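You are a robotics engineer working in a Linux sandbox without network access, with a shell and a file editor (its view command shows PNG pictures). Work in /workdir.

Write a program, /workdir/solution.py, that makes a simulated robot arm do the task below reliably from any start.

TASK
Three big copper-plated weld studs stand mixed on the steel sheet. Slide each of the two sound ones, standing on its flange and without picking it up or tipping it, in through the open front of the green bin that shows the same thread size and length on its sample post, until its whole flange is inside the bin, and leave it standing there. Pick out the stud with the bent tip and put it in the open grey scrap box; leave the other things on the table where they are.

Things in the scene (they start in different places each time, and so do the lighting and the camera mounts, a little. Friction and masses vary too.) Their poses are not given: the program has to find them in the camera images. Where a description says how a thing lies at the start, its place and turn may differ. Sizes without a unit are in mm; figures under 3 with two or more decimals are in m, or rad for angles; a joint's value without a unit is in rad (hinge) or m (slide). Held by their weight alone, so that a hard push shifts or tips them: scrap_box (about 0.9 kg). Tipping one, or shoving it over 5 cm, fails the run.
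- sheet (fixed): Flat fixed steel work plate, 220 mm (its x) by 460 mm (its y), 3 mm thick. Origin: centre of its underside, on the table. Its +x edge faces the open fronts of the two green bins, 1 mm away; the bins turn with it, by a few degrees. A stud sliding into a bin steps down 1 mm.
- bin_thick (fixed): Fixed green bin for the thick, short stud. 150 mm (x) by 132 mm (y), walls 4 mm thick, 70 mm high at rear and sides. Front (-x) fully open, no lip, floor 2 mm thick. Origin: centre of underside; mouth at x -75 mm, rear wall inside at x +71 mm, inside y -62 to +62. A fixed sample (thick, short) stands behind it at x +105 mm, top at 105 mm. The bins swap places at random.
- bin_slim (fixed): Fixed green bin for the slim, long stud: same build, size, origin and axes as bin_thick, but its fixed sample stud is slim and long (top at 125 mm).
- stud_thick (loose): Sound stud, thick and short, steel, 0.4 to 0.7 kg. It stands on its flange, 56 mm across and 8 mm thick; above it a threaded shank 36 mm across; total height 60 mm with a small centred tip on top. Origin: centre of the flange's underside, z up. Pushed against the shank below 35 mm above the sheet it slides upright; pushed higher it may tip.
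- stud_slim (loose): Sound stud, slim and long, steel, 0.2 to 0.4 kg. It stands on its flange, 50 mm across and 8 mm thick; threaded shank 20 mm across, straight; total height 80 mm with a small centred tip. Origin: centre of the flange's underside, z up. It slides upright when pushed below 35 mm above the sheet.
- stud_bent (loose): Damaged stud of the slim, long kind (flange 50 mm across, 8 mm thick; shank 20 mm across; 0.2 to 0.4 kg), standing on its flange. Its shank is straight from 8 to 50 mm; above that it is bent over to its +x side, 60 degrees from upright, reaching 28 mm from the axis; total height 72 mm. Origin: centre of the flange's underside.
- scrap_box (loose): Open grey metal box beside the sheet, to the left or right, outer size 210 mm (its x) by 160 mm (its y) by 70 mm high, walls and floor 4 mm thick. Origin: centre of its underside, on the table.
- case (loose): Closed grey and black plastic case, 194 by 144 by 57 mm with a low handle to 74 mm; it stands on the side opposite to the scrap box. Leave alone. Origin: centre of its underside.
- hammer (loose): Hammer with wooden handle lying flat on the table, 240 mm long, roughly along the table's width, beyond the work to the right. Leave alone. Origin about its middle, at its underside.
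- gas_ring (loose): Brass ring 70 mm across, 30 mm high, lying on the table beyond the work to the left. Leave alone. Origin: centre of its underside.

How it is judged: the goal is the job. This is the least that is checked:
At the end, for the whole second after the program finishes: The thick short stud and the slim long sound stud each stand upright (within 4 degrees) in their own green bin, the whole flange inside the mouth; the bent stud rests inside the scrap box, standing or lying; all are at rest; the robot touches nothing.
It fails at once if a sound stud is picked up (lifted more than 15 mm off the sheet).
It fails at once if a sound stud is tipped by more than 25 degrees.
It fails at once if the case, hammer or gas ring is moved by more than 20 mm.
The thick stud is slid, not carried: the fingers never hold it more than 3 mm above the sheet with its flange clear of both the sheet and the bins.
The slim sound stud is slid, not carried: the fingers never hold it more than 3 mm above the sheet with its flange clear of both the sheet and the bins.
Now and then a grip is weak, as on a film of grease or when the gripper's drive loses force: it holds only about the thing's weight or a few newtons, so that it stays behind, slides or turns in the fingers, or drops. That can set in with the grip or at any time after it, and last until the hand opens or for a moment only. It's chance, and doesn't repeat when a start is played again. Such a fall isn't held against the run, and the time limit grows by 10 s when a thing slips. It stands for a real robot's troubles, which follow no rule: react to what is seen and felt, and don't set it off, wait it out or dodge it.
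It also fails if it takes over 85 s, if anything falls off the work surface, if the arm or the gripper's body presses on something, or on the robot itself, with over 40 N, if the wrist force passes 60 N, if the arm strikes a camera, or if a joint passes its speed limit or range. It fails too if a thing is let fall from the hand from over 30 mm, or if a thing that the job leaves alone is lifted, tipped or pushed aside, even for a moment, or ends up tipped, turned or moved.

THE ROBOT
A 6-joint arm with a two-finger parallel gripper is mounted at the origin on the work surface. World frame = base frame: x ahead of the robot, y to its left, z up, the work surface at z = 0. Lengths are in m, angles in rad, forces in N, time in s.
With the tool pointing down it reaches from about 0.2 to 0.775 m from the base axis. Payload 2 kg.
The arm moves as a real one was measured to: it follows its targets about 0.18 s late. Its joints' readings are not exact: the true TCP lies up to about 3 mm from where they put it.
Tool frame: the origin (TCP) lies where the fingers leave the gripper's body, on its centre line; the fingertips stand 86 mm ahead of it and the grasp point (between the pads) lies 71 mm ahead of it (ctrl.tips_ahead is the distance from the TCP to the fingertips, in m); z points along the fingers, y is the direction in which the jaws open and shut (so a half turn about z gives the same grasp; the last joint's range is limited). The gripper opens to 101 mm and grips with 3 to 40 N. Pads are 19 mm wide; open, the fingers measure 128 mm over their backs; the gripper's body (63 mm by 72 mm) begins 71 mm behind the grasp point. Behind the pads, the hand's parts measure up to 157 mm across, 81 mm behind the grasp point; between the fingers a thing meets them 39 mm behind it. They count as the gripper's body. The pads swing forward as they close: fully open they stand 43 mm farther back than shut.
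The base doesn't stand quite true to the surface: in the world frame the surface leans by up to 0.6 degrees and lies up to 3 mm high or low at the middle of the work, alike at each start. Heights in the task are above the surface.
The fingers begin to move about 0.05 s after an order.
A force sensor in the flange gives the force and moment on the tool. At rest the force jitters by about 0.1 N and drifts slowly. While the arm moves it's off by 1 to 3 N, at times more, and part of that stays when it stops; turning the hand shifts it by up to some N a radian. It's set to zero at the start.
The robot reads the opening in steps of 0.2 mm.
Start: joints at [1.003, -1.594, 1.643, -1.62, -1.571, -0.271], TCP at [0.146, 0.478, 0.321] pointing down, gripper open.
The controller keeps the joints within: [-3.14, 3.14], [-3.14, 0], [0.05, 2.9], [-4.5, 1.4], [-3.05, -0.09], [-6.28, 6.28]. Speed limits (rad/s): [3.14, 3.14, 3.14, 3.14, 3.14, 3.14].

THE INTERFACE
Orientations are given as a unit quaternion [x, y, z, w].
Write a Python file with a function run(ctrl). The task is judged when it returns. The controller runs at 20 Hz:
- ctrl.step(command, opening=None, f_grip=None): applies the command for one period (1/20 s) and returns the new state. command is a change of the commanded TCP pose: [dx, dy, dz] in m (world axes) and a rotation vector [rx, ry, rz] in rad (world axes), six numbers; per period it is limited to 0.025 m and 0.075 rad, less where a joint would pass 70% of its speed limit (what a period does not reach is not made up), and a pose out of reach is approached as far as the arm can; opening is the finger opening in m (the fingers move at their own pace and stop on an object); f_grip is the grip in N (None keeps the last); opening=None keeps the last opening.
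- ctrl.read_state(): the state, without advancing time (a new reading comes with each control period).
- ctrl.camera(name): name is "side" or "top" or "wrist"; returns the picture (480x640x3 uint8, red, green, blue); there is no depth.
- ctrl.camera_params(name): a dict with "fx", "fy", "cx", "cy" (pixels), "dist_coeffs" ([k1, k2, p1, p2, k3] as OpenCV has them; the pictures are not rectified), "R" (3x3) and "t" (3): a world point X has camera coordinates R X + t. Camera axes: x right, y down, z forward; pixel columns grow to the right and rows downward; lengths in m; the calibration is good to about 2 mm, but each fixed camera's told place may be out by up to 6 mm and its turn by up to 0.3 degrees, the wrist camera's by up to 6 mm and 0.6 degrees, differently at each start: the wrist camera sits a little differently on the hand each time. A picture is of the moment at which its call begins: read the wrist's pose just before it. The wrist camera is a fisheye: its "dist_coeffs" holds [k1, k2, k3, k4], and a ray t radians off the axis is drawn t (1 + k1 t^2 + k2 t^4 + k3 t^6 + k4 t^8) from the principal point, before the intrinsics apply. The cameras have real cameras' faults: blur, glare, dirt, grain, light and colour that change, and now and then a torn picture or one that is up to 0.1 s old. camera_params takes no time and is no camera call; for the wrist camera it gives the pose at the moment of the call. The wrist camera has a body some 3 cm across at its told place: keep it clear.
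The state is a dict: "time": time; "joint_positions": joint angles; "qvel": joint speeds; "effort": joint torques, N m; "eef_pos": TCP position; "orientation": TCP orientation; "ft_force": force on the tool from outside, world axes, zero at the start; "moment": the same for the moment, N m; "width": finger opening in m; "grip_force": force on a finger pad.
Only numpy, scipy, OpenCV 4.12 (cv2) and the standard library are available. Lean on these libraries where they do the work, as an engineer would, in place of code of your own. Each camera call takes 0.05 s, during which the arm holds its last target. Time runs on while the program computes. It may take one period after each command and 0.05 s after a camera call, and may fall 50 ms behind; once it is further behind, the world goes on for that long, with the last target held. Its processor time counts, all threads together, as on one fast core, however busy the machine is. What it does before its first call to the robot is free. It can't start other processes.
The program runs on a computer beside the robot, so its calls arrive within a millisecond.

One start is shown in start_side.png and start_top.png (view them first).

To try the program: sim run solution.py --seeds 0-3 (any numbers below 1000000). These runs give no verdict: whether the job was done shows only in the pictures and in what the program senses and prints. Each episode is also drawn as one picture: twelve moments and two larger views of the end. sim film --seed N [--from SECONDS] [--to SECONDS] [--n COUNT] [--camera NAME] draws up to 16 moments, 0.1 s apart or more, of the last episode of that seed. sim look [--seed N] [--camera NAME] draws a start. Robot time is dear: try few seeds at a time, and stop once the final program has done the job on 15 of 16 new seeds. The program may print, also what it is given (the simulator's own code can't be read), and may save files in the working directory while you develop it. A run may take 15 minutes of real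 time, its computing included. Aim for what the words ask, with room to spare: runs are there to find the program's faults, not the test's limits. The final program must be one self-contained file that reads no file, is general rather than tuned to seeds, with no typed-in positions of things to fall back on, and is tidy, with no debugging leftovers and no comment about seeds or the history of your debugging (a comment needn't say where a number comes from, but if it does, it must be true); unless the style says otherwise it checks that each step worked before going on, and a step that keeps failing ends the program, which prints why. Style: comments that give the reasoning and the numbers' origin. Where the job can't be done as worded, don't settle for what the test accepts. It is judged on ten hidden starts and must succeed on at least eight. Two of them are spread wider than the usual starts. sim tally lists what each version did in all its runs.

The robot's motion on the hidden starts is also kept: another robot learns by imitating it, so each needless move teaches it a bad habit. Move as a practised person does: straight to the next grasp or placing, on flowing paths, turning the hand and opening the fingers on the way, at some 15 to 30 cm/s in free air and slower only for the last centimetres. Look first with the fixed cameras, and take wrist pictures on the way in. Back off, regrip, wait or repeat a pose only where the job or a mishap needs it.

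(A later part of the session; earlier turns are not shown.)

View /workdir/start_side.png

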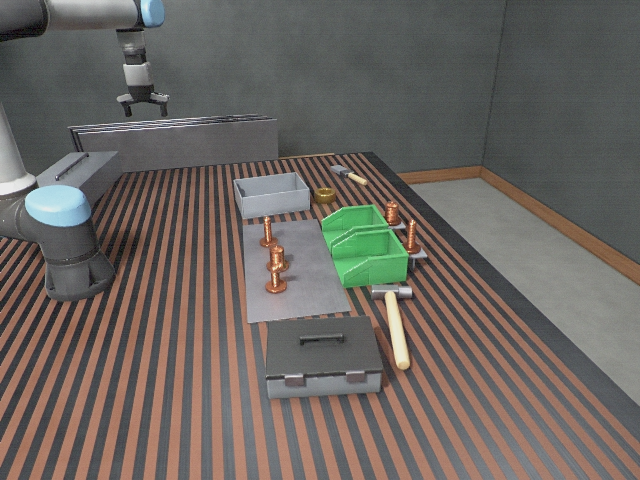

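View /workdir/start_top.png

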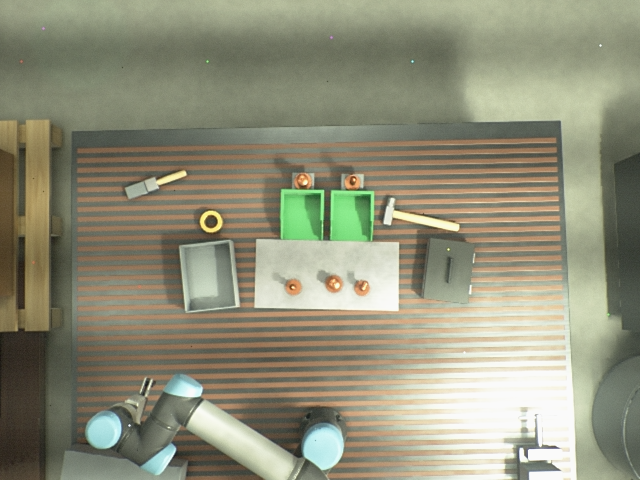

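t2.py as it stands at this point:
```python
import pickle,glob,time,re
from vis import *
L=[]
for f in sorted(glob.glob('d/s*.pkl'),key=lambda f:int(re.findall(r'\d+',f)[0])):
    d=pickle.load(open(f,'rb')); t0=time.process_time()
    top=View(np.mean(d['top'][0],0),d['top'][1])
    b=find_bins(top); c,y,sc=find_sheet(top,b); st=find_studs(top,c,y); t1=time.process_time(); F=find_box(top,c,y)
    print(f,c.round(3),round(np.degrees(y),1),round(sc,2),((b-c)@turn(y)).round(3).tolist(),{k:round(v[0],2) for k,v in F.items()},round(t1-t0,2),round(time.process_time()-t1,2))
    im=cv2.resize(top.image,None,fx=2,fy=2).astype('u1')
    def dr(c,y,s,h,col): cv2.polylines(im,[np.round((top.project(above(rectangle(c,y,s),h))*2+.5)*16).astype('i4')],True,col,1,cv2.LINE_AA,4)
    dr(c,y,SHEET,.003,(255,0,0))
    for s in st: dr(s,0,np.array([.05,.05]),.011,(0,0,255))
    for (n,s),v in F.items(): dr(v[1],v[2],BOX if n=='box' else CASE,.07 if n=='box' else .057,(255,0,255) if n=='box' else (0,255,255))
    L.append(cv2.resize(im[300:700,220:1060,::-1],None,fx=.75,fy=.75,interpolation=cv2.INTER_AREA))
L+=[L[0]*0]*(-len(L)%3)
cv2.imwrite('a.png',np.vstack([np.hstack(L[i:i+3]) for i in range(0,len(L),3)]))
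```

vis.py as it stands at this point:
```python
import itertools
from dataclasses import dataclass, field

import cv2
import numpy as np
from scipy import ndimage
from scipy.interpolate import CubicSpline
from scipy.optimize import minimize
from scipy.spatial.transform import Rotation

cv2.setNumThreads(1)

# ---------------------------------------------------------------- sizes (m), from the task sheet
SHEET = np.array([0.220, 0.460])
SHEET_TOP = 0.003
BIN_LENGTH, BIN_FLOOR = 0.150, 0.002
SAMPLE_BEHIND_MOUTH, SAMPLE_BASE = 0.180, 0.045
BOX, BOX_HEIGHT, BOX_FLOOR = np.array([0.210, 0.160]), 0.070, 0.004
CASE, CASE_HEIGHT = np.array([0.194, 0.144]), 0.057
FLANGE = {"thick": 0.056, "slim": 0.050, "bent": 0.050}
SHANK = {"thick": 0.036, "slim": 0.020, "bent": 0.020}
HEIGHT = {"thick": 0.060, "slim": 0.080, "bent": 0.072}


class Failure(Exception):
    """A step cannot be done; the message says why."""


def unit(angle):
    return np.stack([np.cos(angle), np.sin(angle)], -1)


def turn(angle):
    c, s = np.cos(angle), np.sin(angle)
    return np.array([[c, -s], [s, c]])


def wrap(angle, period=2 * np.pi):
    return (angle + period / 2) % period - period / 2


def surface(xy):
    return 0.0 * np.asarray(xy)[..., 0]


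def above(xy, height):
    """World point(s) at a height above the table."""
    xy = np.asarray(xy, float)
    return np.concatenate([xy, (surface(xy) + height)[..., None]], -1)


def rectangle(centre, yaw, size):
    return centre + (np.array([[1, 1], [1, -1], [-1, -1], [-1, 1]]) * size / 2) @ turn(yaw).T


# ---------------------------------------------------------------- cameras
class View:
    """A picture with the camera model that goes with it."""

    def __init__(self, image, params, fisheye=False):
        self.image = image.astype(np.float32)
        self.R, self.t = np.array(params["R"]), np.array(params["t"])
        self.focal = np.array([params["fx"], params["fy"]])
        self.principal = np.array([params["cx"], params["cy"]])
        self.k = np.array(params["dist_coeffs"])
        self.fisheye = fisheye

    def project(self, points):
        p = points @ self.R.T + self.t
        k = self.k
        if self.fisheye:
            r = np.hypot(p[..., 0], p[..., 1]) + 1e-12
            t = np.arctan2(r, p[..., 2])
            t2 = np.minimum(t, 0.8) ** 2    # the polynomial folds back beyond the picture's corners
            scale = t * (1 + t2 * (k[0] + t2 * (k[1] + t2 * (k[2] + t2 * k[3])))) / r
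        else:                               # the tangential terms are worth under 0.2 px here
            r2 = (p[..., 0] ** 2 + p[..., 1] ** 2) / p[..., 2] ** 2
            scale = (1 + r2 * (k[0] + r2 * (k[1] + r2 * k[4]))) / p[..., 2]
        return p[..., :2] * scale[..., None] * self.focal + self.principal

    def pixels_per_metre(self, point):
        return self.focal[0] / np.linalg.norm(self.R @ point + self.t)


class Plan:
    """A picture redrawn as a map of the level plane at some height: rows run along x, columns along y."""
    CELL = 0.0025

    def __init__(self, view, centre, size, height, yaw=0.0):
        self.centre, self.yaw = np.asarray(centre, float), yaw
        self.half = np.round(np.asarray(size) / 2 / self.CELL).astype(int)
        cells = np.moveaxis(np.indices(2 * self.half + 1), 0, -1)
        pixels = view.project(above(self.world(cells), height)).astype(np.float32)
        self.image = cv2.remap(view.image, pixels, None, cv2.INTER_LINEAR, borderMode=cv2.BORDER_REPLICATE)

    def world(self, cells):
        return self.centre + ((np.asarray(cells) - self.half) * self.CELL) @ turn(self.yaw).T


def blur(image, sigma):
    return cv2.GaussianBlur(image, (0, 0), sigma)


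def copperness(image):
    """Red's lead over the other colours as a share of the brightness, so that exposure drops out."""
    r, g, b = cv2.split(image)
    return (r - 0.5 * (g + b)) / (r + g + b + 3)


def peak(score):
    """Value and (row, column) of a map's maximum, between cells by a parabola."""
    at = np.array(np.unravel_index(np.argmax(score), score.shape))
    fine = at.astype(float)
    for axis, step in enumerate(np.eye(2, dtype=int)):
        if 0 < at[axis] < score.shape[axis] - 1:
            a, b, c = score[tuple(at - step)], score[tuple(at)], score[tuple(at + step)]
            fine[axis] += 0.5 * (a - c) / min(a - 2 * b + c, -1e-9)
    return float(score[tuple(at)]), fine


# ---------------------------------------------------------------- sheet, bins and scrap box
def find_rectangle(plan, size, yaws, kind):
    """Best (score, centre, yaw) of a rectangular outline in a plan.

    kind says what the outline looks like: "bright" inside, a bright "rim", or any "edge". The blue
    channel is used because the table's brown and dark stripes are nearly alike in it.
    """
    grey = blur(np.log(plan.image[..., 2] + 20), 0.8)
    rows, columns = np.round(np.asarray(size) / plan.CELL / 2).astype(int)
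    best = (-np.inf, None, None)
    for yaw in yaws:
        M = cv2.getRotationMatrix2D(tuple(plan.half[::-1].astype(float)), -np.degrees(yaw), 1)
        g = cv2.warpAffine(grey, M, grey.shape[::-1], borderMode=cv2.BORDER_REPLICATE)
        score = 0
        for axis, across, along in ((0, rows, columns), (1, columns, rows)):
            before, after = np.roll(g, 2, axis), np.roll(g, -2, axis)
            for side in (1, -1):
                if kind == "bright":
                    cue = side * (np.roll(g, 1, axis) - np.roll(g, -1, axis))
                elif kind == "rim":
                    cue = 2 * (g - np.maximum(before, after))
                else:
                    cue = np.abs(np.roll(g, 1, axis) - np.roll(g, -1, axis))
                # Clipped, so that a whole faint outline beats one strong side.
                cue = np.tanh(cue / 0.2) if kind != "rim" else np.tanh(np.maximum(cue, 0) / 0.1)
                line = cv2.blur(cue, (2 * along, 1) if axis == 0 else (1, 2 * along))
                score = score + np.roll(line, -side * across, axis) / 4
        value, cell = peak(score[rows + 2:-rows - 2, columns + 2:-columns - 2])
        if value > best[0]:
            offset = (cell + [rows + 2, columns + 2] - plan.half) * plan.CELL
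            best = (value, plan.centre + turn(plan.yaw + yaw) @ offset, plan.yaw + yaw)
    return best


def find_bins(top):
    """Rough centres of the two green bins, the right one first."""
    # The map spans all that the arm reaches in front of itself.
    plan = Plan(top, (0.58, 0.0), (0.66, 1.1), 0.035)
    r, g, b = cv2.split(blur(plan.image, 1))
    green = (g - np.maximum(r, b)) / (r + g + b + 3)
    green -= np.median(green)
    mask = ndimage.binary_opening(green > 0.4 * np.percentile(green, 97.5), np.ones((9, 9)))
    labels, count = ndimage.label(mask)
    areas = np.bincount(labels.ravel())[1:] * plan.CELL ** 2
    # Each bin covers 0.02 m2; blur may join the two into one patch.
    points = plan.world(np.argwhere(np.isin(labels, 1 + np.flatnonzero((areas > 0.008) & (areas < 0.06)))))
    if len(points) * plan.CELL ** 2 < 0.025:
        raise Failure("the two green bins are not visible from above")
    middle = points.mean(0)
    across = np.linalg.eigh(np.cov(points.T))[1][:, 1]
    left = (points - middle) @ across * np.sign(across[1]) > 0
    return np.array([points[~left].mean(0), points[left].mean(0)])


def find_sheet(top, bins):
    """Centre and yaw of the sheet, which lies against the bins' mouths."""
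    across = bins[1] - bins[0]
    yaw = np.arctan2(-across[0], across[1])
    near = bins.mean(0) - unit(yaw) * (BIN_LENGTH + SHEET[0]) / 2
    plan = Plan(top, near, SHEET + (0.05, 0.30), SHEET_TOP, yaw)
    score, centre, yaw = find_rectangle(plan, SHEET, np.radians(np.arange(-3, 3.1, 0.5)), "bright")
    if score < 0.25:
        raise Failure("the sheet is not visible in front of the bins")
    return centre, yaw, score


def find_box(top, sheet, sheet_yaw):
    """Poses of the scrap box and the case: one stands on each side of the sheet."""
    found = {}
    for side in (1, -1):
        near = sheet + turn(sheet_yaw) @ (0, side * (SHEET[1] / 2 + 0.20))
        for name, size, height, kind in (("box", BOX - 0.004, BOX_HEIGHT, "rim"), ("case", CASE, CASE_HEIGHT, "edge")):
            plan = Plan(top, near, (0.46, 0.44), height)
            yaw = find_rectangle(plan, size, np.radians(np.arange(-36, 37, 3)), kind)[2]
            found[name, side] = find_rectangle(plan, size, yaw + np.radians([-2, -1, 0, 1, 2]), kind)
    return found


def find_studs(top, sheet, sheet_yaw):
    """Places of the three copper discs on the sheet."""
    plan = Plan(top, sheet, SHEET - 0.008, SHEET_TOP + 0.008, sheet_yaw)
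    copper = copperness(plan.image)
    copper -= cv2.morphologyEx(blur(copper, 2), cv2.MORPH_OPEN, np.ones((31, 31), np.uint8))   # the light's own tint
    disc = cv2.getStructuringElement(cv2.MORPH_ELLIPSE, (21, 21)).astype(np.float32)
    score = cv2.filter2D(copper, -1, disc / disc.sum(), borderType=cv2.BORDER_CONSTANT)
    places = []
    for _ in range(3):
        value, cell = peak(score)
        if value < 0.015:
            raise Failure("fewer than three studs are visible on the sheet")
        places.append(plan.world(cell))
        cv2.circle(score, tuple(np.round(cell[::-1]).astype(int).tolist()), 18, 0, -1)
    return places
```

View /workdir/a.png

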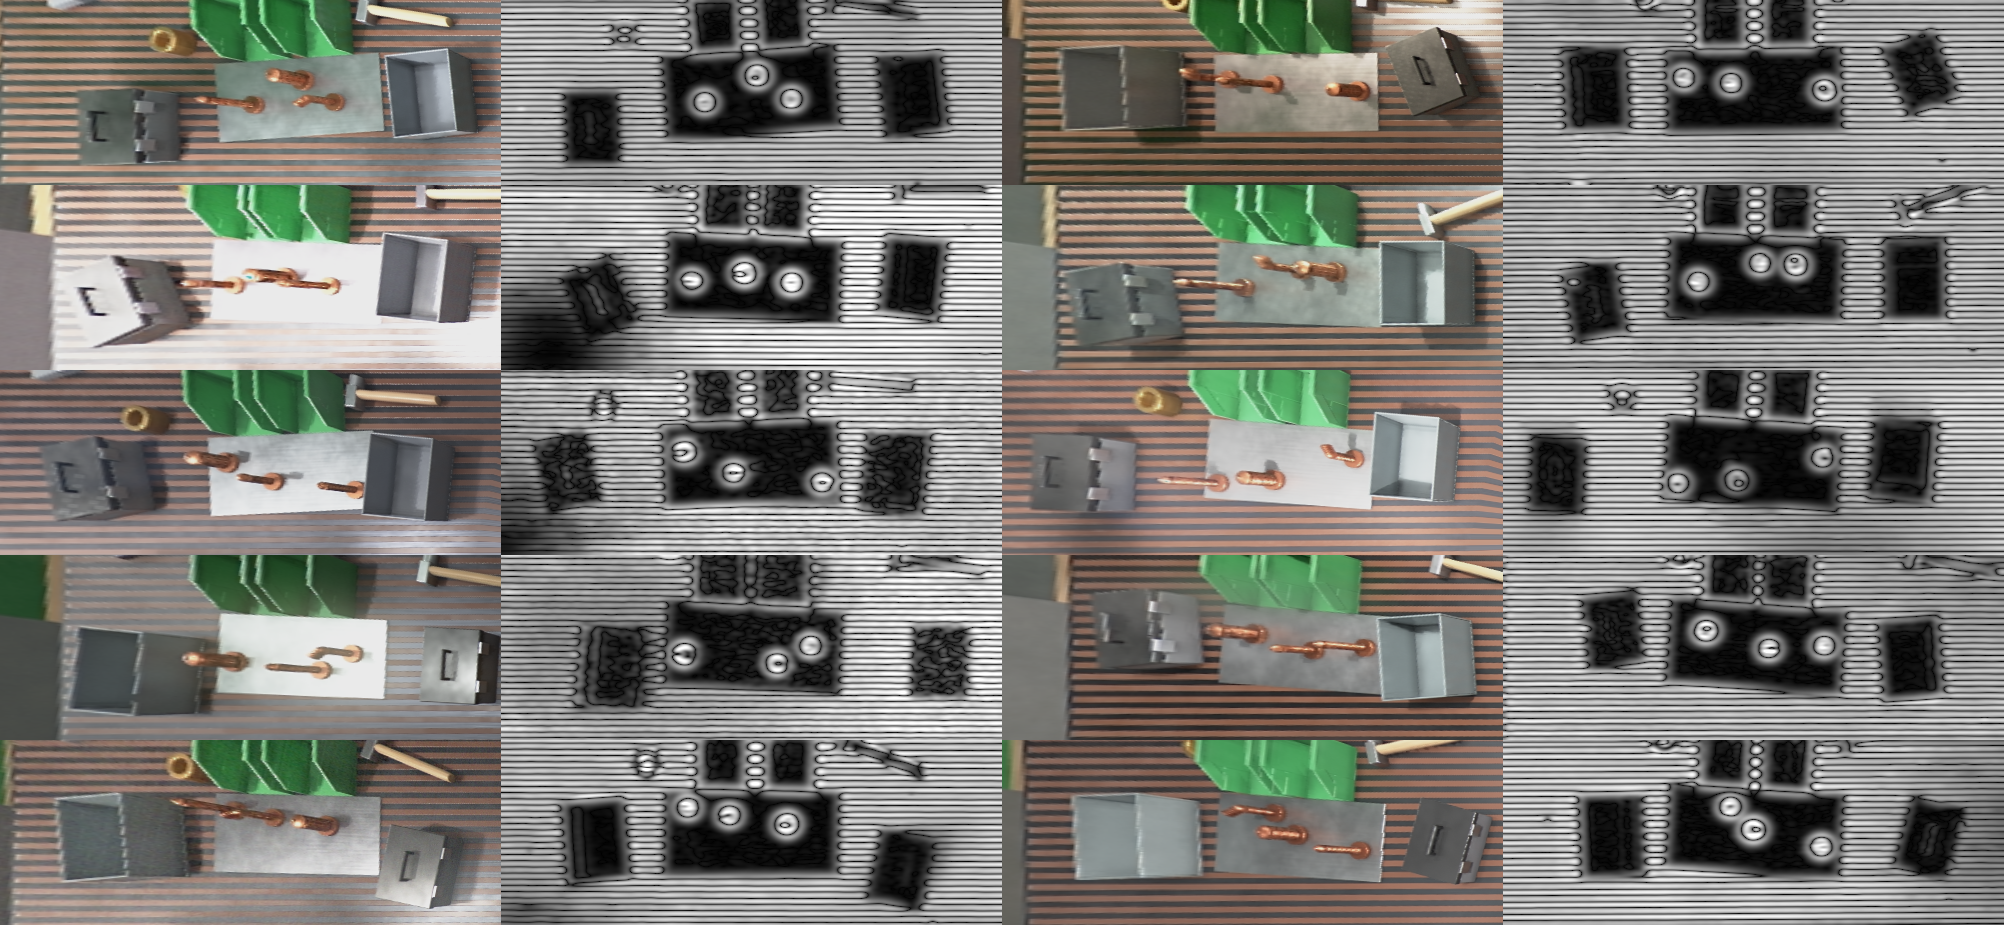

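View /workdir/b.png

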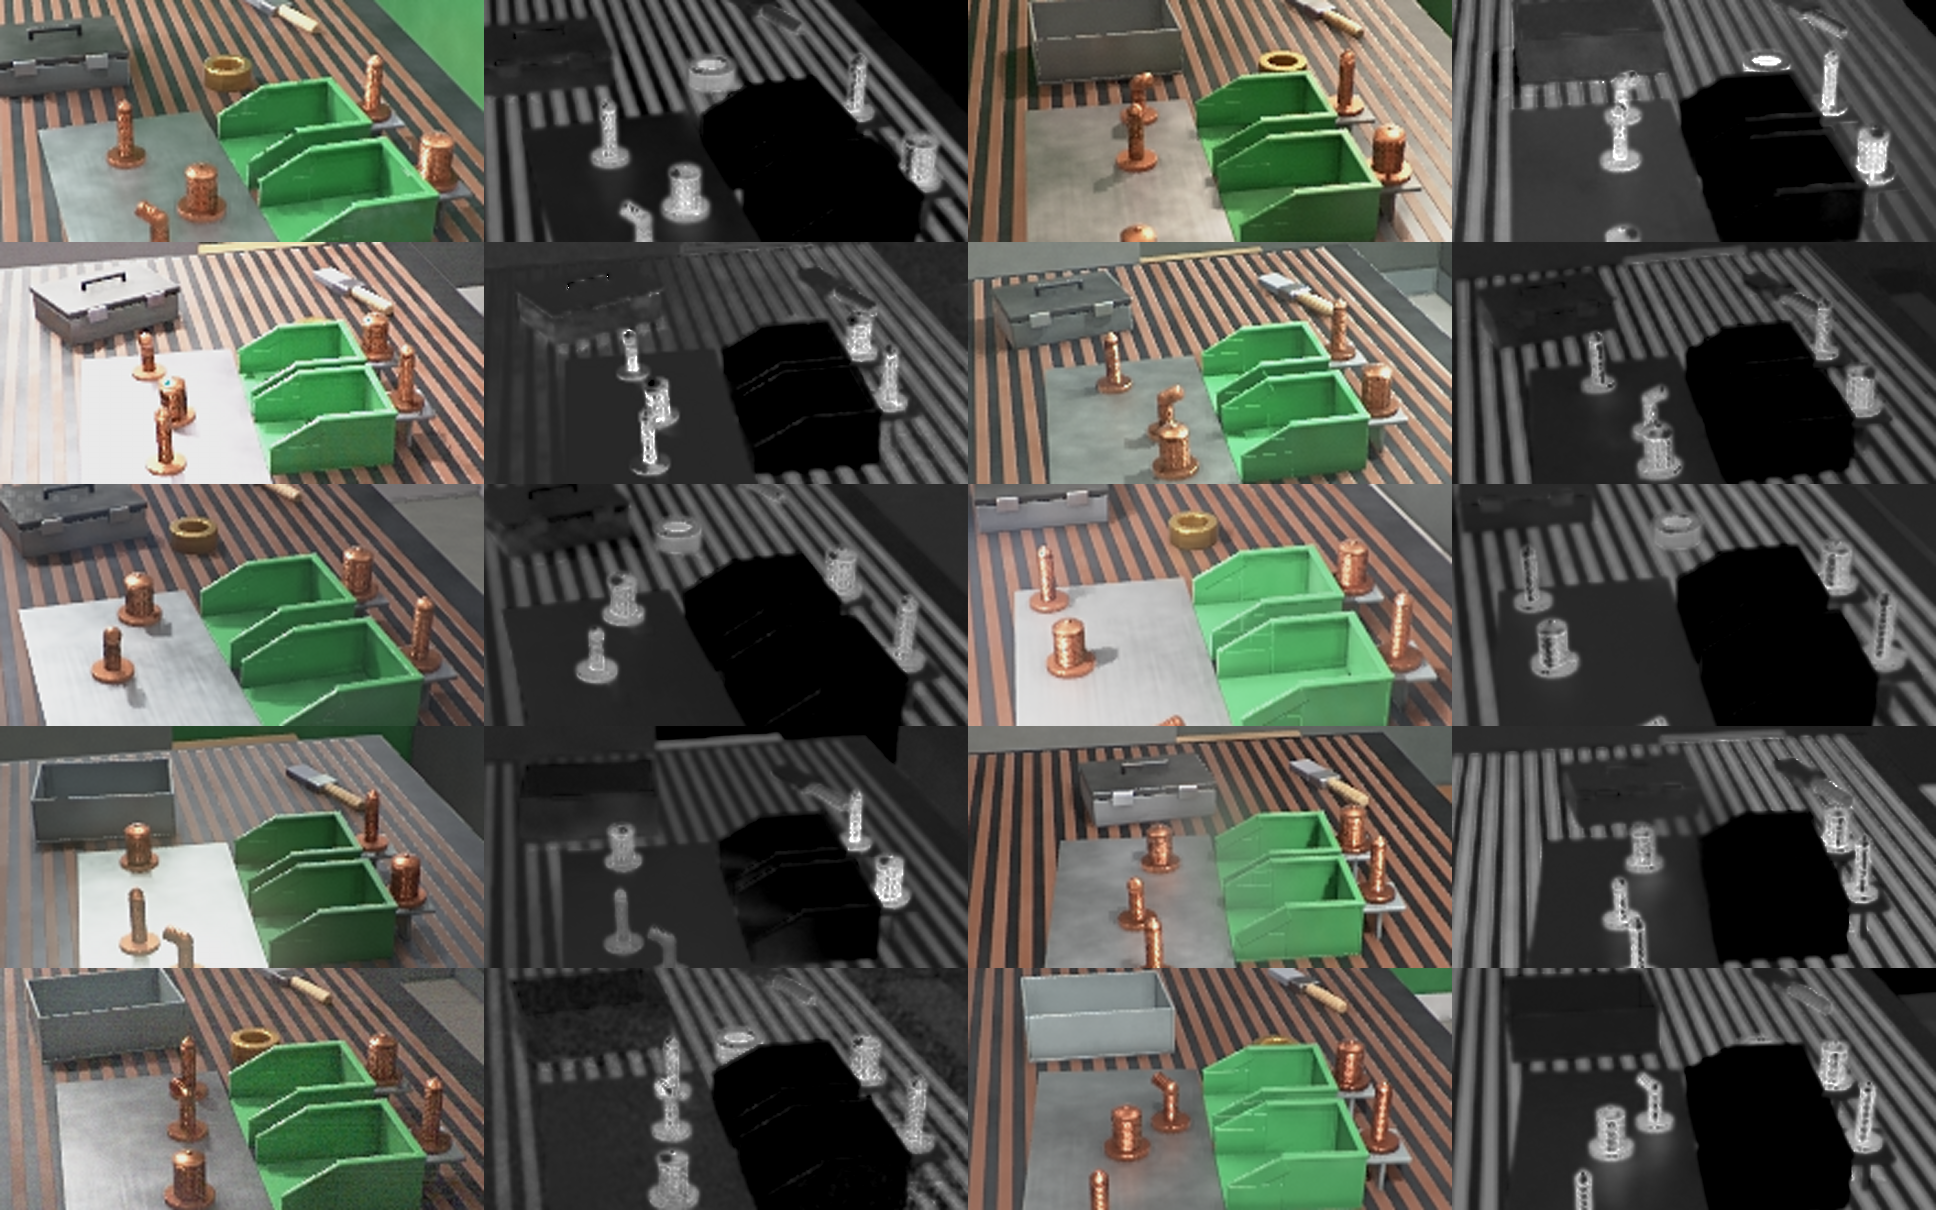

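```bash
cd /workdir; python3 - <<'E'
s=open('vis.py').read()
a=s.index('def find_rectangle'); b=s.index('def find_bins')
s=s[:a]+'''def find_rectangle(plan, cue, size, degrees, rate):
    """Best (score, centre, yaw) of a rectangle in a plan, among the turns given.

    rate(cue, half) scores every cell as the centre of an unturned rectangle of that half size.
    """
    half = np.round(np.asarray(size) / plan.CELL / 2).astype(int)
    best = (-np.inf, None, None)
    for angle in degrees:
        M = cv2.getRotationMatrix2D(tuple(plan.half[::-1].astype(float)), -float(angle), 1)
        score = rate(cv2.warpAffine(cue, M, cue.shape[::-1], borderMode=cv2.BORDER_REPLICATE), half)
        edge = half + 2
        value, cell = peak(score[edge[0]:-edge[0], edge[1]:-edge[1]])
        if value > best[0]:
            yaw = plan.yaw + np.radians(angle)
            best = (value, plan.centre + turn(yaw) @ (cell + edge - plan.half) * plan.CELL, yaw)
    return best


def along_outline(response, half):
    """Mean of response(axis, side) over a rectangle's sides; each cell counts at most 1, so that a
    whole faint outline beats one strong side."""
    total = 0
    for axis, side in itertools.product((0, 1), (1, -1)):
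        line = cv2.blur(np.tanh(response(axis, side)), (2 * half[1], 1) if axis == 0 else (1, 2 * half[0]))
        total = total + np.roll(line, -side * half[axis], axis) / 4
    return total


def rate_bright_inside(grey, half):
    return along_outline(lambda axis, side: 5 * side * (np.roll(grey, 1, axis) - np.roll(grey, -1, axis)), half)


def rate_bright_rim(grey, half):
    return along_outline(lambda axis, side: 20 * np.maximum(
        grey - np.maximum(np.roll(grey, 2, axis), np.roll(grey, -2, axis)), 0), half)


def rate_filled(cue, half):
    return cv2.blur(cue, (2 * half[1] + 1, 2 * half[0] + 1))


def log_blue(plan):
    """Brightness in which the table's brown and dark stripes are nearly alike."""
    return blur(np.log(plan.image[..., 2] + 20), 0.8)


'''+s[b:]
s=s.replace('''find_rectangle(plan, SHEET, np.radians(np.arange(-3, 3.1, 0.5)), "bright")''','''find_rectangle(plan, log_blue(plan), SHEET, np.arange(-3, 3.1, 0.5), rate_bright_inside)''').replace("return centre, yaw, score","return centre, yaw")
a=s.index('def find_box'); b=s.index('def find_studs')
s=s[:a]+'''def find_box(top, side, sheet, sheet_yaw):
    """Centre and yaw of the scrap box.

    The box and the case each hide the table's stripes on one side of the sheet. The box has a thin
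    bright rim; the case has a thin dark handle in its middle. Both cameras vote.
    """
    candidates = []
    for hand in (1, -1):
        near = sheet + turn(sheet_yaw) @ (0, hand * (SHEET[1] / 2 + 0.22))
        plan = Plan(top, near, (0.50, 0.44), BOX_HEIGHT - 0.01, sheet_yaw)
        tint = cv2.GaussianBlur(copperness(plan.image), (0, 0), sigmaX=2, sigmaY=1)
        stripes = cv2.blur(np.abs(tint - cv2.blur(tint, (1, 11))), (1, 5))
        plain = -np.minimum(stripes / np.median(stripes), 1)
        _, centre, yaw = find_rectangle(plan, plain, BOX - 0.006, range(-36, 37, 4), rate_filled)
        vote = 0; dbg=[]
        for view in (top, side):
            plan = Plan(view, centre, BOX + 0.05, BOX_HEIGHT, yaw)
            grey = log_blue(plan)
            vote += find_rectangle(plan, grey, BOX - 0.004, range(-6, 7, 2), rate_bright_rim)[0]; dbg.append(vote)
            dark = cv2.morphologyEx(grey, cv2.MORPH_BLACKHAT, np.ones((1, 9), np.uint8))
            rows, columns = plan.half
            handle = cv2.blur(dark, (1, 21))[rows - 8:rows + 9, columns - 14:columns + 15].max()
            vote -= 0.5 * np.tanh(handle / 0.2); dbg.append(handle)
        print('   ',hand,np.round(dbg,2),round(vote,2),end='')
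        candidates.append((vote, centre, yaw))
    return max(candidates, key=lambda c: c[0])[1:]


'''+s[b:]
s+='''

# ---------------------------------------------------------------- stud outlines
def disc(centre, radius, normal=(0, 0, 1)):
    """Sixteen points on a circle whose normal lies in the x-z plane."""
    across = np.array([np.cross((0, 1, 0), normal), (0, 1, 0)])
    return np.asarray(centre) + 1.01 * radius * unit(np.arange(16) * np.pi / 8) @ across


def stud_parts(kind):
    """A stud as convex parts, each the hull of two circles: an array (part, 32, 3)."""
    def upright(radius, low, high, top_radius=None):
        return np.vstack([disc((0, 0, low), radius), disc((0, 0, high), top_radius or radius)])

    radius = SHANK[kind] / 2
    parts = [upright(FLANGE[kind] / 2, 0, 0.008)]
    if kind == "bent":
        # 26.6 mm of shank at 60 degrees gives the stated reach of 28 mm and height of 72 mm.
        knee, along = np.array([0, 0, 0.050]), np.array([np.sin(np.pi / 3), 0, np.cos(np.pi / 3)])
        parts += [upright(radius, 0.008, 0.053),
                  np.vstack([disc(knee, radius, along), disc(knee + 0.0266 * along, radius, along)])]
    else:
        shoulder = HEIGHT[kind] - 0.006
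        parts += [upright(radius, 0.008, shoulder), upright(radius, shoulder, HEIGHT[kind], 0.003)]
    return np.array(parts)


def turned(parts, yaw):
    return Rotation.from_euler("z", yaw).apply(parts.reshape(-1, 3)).reshape(parts.shape)


BEND_YAWS = np.radians(np.arange(0, 360, 15))
SHAPES = np.array([stud_parts("thick"), stud_parts("slim")] + [turned(stud_parts("bent"), a) for a in BEND_YAWS])
SHAPE_OF = {"thick": slice(0, 1), "slim": slice(1, 2), "bent": slice(2, None)}


def fill(canvas, polygons, value):
    for polygon in polygons:
        cv2.fillConvexPoly(canvas, cv2.convexHull(np.round(16 * polygon).astype(np.int32)), value, shift=4)
    return canvas


class Patch:
    """The part of a picture round a stud, at 1.5 mm a cell, as evidence: +1 copper, -1 not, 0 unknown."""
    CELL, SIZE = 0.0015, 112

    def __init__(self, view, base, level=0.4):
        self.view, self.base = view, base
        middle = base + (0, 0, 0.03)
        self.zoom = 1 / (view.pixels_per_metre(middle) * self.CELL)
        self.corner = view.project(middle) - self.SIZE / 2 / self.zoom
        M = np.column_stack([np.eye(2) * self.zoom, -self.corner * self.zoom])
        image = cv2.warpAffine(view.image, M, (self.SIZE, self.SIZE), borderMode=cv2.BORDER_REPLICATE)
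        self.copper = copperness(blur(image, 0.7))
        self.image = image
        self.known = self.inside([np.array([(0, 0), (639, 0), (639, 479), (0, 479)])])
        self.level = level

    def cells(self, pixels):
        return (pixels - self.corner) * self.zoom

    def inside(self, pixel_polygons):
        return fill(np.zeros((self.SIZE, self.SIZE), np.uint8), [self.cells(p) for p in pixel_polygons], 1) > 0

    def ignore(self, pixel_polygons):
        self.known &= ~self.inside(pixel_polygons)

    def evidence(self):
        if self.known.sum() < 1500:
            return np.zeros_like(self.copper)
        # A stud fills about 1000 cells; the 400th most coppery one gives its colour in this light.
        values = np.sort(self.copper[self.known])
        ground, metal = values[(len(values) - 1000) // 2], values[-400]
        span = max(metal - ground, 0.04)
        return np.clip((self.copper - ground - self.level * span) / (0.25 * span), -1, 1) * self.known

    def match(self, shapes, reach):
        """For each shape its best score (1 = a flange's area of copper) and the shift (m) in the level plane."""
        evidence = self.evidence()
        margin = int(np.ceil(reach / self.CELL))
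        outlines = self.cells(self.view.project(self.base + shapes))
        origin = self.cells(self.view.project(self.base + (0, 0, 0.008) + 0.01 * np.array([(0, 0, 0), (1, 0, 0), (0, 1, 0)])))
        to_plane = np.linalg.inv((origin[1:] - origin[0]).T / 0.01)
        padded = cv2.copyMakeBorder(evidence, margin, margin, margin, margin, cv2.BORDER_CONSTANT, value=0)
        scores, shifts = [], []
        for outline in outlines:
            # Drawn three times larger and shrunk, which gives the edge cells their true share.
            low = np.clip(np.floor(outline.min((0, 1))).astype(int) - 1, 0, self.SIZE - 2)
            high = np.clip(np.ceil(outline.max((0, 1))).astype(int) + 1, low + 1, self.SIZE)
            fine = fill(np.zeros(3 * (high - low)[::-1], np.uint8), 3 * (outline - low) + 1, 255)
            template = cv2.resize(fine, None, fx=1 / 3, fy=1 / 3, interpolation=cv2.INTER_AREA).astype(np.float32) / 255
            window = padded[low[1]:high[1] + 2 * margin, low[0]:high[0] + 2 * margin]
            score, cell = peak(cv2.matchTemplate(window, template, cv2.TM_CCORR))
            scores.append(score * self.CELL ** 2 / (np.pi * 0.025 ** 2))
            shifts.append(to_plane @ (cell[::-1] - margin))
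        return np.array(scores), np.array(shifts)
'''
open('vis.py','w').write(s)
E
cat > t2.py <<'E'
import pickle,glob,time,re
from vis import *
L=[]
def show(p,shape,sh):
    e=cv2.cvtColor((p.evidence()*100+128).astype('u1'),cv2.COLOR_GRAY2BGR); e=cv2.resize(e,None,fx=1.5,fy=1.5)
    o=p.cells(p.view.project(p.base+np.r_[sh,0]+shape))*1.5+.25
    m=fill(np.zeros(e.shape[:2],'u1'),o,1); e[cv2.morphologyEx(m,cv2.MORPH_GRADIENT,np.ones((2,2)))>0]=(0,0,255); return e
for f in sorted(glob.glob('d/s*.pkl'),key=lambda f:int(re.findall(r'\d+',f)[0])):
    d=pickle.load(open(f,'rb')); t0=time.process_time()
    top=View(np.mean(d['top'][0],0),d['top'][1]);side=View(np.mean(d['side'][0],0),d['side'][1])
    b=find_bins(top); c,y=find_sheet(top,b); st=find_studs(top,c,y);  F=find_box(top,side,c,y)
    print('\n',f,F[0].round(3),np.degrees(F[1]).round(),round(time.process_time()-t0,2))
    row=[]
    for v,reach in((top,.004),(side,.016)):
      for s in st:
        p=Patch(v,above(s,.003)); 
        if v is side: p.ignore([q for o in st if o is not s for q in v.project(above(o,.003)+SHAPES[0]*[1.1,1.1,1.3])])
        else: p.known&=p.inside([v.project(above(rectangle(c,y,SHEET),.003))]); p.ignore([q for o in st if o is not s for q in v.project(above(o,.003)+SHAPES[0]*1.2)])
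        t=time.process_time();sc,sh=p.match(SHAPES,reach); k=sc.argmax()
        print('    ',s.round(3),sc[:2].round(2),sc[2:].max().round(2),sc[2:].argmax()*15,(sh[k]*1000).round(1),round(time.process_time()-t,3)); row.append(show(p,SHAPES[k],sh[k]))
    for v,reach in((top,.006),(side,.016)):
      for bb in b:
        q=c+turn(y)@(.111+.18,((bb-c)@turn(y))[1]); p=Patch(v,above(q,.045),.55); sc,sh=p.match(SHAPES[:2],reach);k=sc.argmax(); print('   S',sc.round(2),(sh[k]*1000).round(1),end=''); row.append(show(p,SHAPES[k],sh[k]))
    print()
    L.append(np.hstack(row))
cv2.imwrite('a.png',np.vstack(L))
E
python3 t2.py
```

View /workdir/a.png

```text
    1 [0.24 0.12 0.3  0.43] -0.18    -1 [0.57 0.   1.37 0.17] 1.03
 d/s1.pkl [ 0.496 -0.445] 4.0 0.24
     [ 0.55  -0.055] [1.08 0.98] 1.0 270 [ 0.1 -0.2] 0.076
     [ 0.489 -0.144] [0.76 0.9 ] 0.9 120 [ 0.1 -0.2] 0.076
     [0.481 0.08 ] [0.78 0.92] 0.92 240 [0.1 0.1] 0.075
     [ 0.55  -0.055] [1.2  0.88] 1.05 285 [  2.5 -17. ] 0.11
     [ 0.489 -0.144] [0.66 0.8 ] 1.02 150 [  2.3 -15.1] 0.11
     [0.481 0.08 ] [0.53 1.02] 1.01 90 [  3.  -12.3] 0.117
   S [0.8  0.81] [2.7 1.9]   S [0.47 0.7 ] [-0.1 -0.5]   S [0.58 0.55] [15.  -5.3]   S [0.41 0.53] [ 7.5 -5.2]
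    1 [0.62 0.   1.36 0.  ] 1.34    -1 [ 0.25  0.36 -0.01  0.52] -0.51
 d/s3.pkl [0.433 0.399] 1.0 0.14
     [ 0.426 -0.178] [1.1  0.98] 1.01 225 [-0.1 -0.2] 0.056
     [0.445 0.063] [0.85 0.94] 0.94 225 [0.3 0.3] 0.055
     [0.458 0.185] [0.79 0.93] 0.93 255 [-0.1  0.4] 0.055
     [ 0.426 -0.178] [0.96 0.84] 1.02 255 [3.8 5.6] 0.084
     [0.445 0.063] [0.5  0.75] 0.75 30 [5.3 5.3] 0.083
     [0.458 0.185] [0.53 0.44] 0.63 315 [5.5 3.8] 0.084
   S [0.71 0.77] [2.5 0.4]   S [0.61 0.81] [ 1.6 -0.8]   S [0.07 0.02] [2.9 4.2]   S [-0.33  0.04] [4.8 4.7]
    1 [0.02 0.01 0.03 0.02] -0.01    -1 [0.77 0.   1.14 0.17] 0.79
 d/s5.pkl [ 0.445 -0.28 ] -7.0 0.11
     [0.432 0.026] [0.8  0.92] 0.91 240 [0.  0.1] 0.056
     [0.457 0.147] [0.96 0.86] 0.89 0 [0.1 0.3] 0.055
     [0.437 0.283] [0.62 0.83] 0.83 225 [0.  0.5] 0.056
     [0.432 0.026] [0.14 0.43] 0.43 30 [-1.9  8.2] 0.083
     [0.457 0.147] [0.57 0.42] 0.5 270 [-4.9  5.3] 0.084
     [0.437 0.283] [0.42 0.59] 0.66 30 [-3.8 17.7] 0.087
   S [0.47 0.71] [ 1.2 -1.3]   S [0.7  0.76] [ 1.8 -0.3]   S [0.08 0.33] [ 3.3 15.5]   S [0.31 0.31] [ 7.5 20. ]
    1 [0.22 0.16 0.15 0.19] -0.22    -1 [0.75 0.   1.42 0.15] 1.11
 d/s7.pkl [ 0.468 -0.294] 2.0 0.11
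     [0.501 0.006] [1.02 0.91] 0.94 60 [ 0.1 -0. ] 0.054
     [0.458 0.257] [0.75 0.92] 0.92 240 [0.1 0.5] 0.056
     [0.506 0.098] [0.71 0.88] 0.88 240 [0.2 0.2] 0.055
     [0.501 0.006] [0.8  0.72] 0.72 105 [-5.4  9.7] 0.083
     [0.458 0.257] [0.51 0.91] 0.91 90 [-4.8 12.3] 0.084
     [0.506 0.098] [0.48 0.41] 0.62 315 [-5.3 11. ] 0.086
   S [0.64 0.72] [ 1.4 -0.5]   S [0.51 0.75] [ 0.6 -2. ]   S [0.42 0.35] [-2.1 16.1]   S [0.11 0.3 ] [-2.1 14.9]
    1 [0.1  0.   0.28 0.  ] 0.27    -1 [0.8  0.   1.23 0.13] 0.95
 d/s9.pkl [ 0.47  -0.426] -6.0 0.11
     [ 0.45  -0.248] [0.81 0.91] 0.91 135 [ 0.  -0.3] 0.054
     [ 0.474 -0.019] [0.77 0.9 ] 0.89 210 [ 0.  -0.1] 0.054
     [0.529 0.107] [0.89 0.8 ] 0.82 135 [-0.2  0.4] 0.055
     [ 0.45  -0.248] [0.43 0.78] 0.75 90 [-9.7 -0.2] 0.086
     [ 0.474 -0.019] [0.34 0.59] 0.74 270 [-10.9   0.8] 0.085
     [0.529 0.107] [0.9  0.69] 0.87 315 [-12.3   4.5] 0.085
   S [0.42 0.66] [0.8 1. ]   S [0.61 0.64] [3.  0.6]   S [0.34 0.58] [-8.4  7.7]   S [0.63 0.53] [-9.1 10.2]
    1 [0.2  0.06 0.29 0.21] -0.1    -1 [0.61 0.   1.07 0.12] 0.8
 d/s11.pkl [ 0.489 -0.482] -4.0 0.11
     [0.434 0.087] [0.74 0.89] 0.89 285 [-0.   0.2] 0.056
     [ 0.5   -0.286] [0.7  0.87] 0.87 75 [ 0.1 -0.4] 0.058
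     [ 0.442 -0.065] [0.87 0.79] 0.81 240 [-0.3 -0.1] 0.072
     [0.434 0.087] [0.98 0.82] 0.91 45 [ 8.7 21.6] 0.092
     [ 0.5   -0.286] [0.58 0.68] 0.91 0 [8.2 4.9] 0.083
     [ 0.442 -0.065] [1.03 0.8 ] 0.92 240 [7.8 7.7] 0.102
   S [0.57 0.76] [1.1 0.5]   S [0.65 0.71] [ 3.1 -0.5]   S [0.65 0.59] [24.3 20.5]   S [0.61 0.47] [14.7 17.3]
    1 [0.25 0.   0.61 0.  ] 0.6    -1 [0.24 0.22 0.06 0.8 ] -0.44
 d/s13.pkl [0.445 0.48 ] -3.0 0.17
     [ 0.499 -0.016] [0.71 0.88] 0.87 210 [0.1 0. ] 0.069
     [0.477 0.311] [1.1  1.02] 1.05 180 [-0.   0.3] 0.056
     [0.453 0.071] [0.82 0.94] 0.94 225 [0.2 0.4] 0.053
     [ 0.499 -0.016] [0.5  0.64] 0.81 180 [-10.7  -3.4] 0.082
     [0.477 0.311] [1.26 0.83] 1.02 240 [-10.1   1.6] 0.087
     [0.453 0.071] [0.37 0.82] 0.82 75 [-10.2  -2.3] 0.086
   S [0.77 0.86] [3.4 0.7]   S [0.57 0.75] [ 0.6 -1.1]   S [0.46 0.38] [-9.4 -6.4]   S [0.04 0.43] [-10.   -3.6]
    1 [ 0.26  0.31 -0.03  0.05] -0.15    -1 [0.69 0.   1.4  0.12] 1.12
 d/s15.pkl [ 0.421 -0.26 ] 4.0 0.12
     [0.487 0.262] [1.04 0.99] 1.0 180 [0.1 0.6] 0.057
     [ 0.449 -0.041] [0.74 0.9 ] 0.88 300 [-0. -0.] 0.054
     [0.442 0.101] [0.69 0.87] 0.87 255 [0.  0.3] 0.056
     [0.487 0.262] [1.2  0.87] 1.03 240 [ 3.2 -1.3] 0.088
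     [ 0.449 -0.041] [0.61 0.93] 0.93 90 [ 2.6 -1.4] 0.088
     [0.442 0.101] [0.52 0.61] 0.72 270 [ 3.1 -0.3] 0.085
   S [0.54 0.77] [ 0.9 -4.5]   S [0.8  0.85] [ 1.5 -3. ]   S [0.13 0.33] [ 5.6 -0.6]   S [0.5  0.26] [7.6 2.5]
    1 [0.63 0.   1.22 0.01] 1.18    -1 [0.21 0.07 0.17 0.41] -0.31
 d/s17.pkl [0.464 0.388] 7.0 0.11
     [ 0.512 -0.094] [1.03 0.91] 0.94 330 [ 0.  -0.1] 0.056
     [0.554 0.162] [0.78 0.92] 0.92 285 [0.1 0.5] 0.056
     [0.535 0.054] [0.75 0.9 ] 0.9 225 [0.2 0.1] 0.055
     [ 0.512 -0.094] [1.13 0.97] 1.02 285 [ 9.1 -0.8] 0.084
     [0.554 0.162] [0.61 0.61] 0.61 75 [8.8 0.7] 0.088
     [0.535 0.054] [0.38 0.57] 0.57 90 [ 8.7 -0.3] 0.083
   S [0.29 0.55] [0.2 0.3]   S [0.52 0.7 ] [ 2.8 -0.1]   S [0.28 0.58] [13.6  6.9]   S [0.51 0.42] [12.5  6. ]
    1 [0.67 0.   1.14 0.  ] 1.14    -1 [ 0.13  0.43 -0.19  0.37] -0.66
 d/s19.pkl [0.436 0.39 ] 0.0 0.11
     [0.455 0.036] [1.04 0.94] 0.96 105 [0.1 0. ] 0.054
     [0.515 0.094] [0.74 0.9 ] 0.9 255 [0.1 0.2] 0.056
     [ 0.411 -0.14 ] [0.76 0.91] 0.91 60 [-0.  -0.1] 0.054
     [0.455 0.036] [1.3  0.91] 1.09 240 [-3.8 -3.6] 0.083
     [0.515 0.094] [0.67 0.83] 1.02 135 [-3.4 -2. ] 0.086
     [ 0.411 -0.14 ] [0.63 1.05] 1.03 90 [-4.4 -3.5] 0.087
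   S [0.48 0.72] [-0.5 -2.4]   S [0.81 0.88] [ 1.3 -1.6]   S [0.21 0.5 ] [-0.4  1.7]   S [0.54 0.38] [-0.1  3.6]
```

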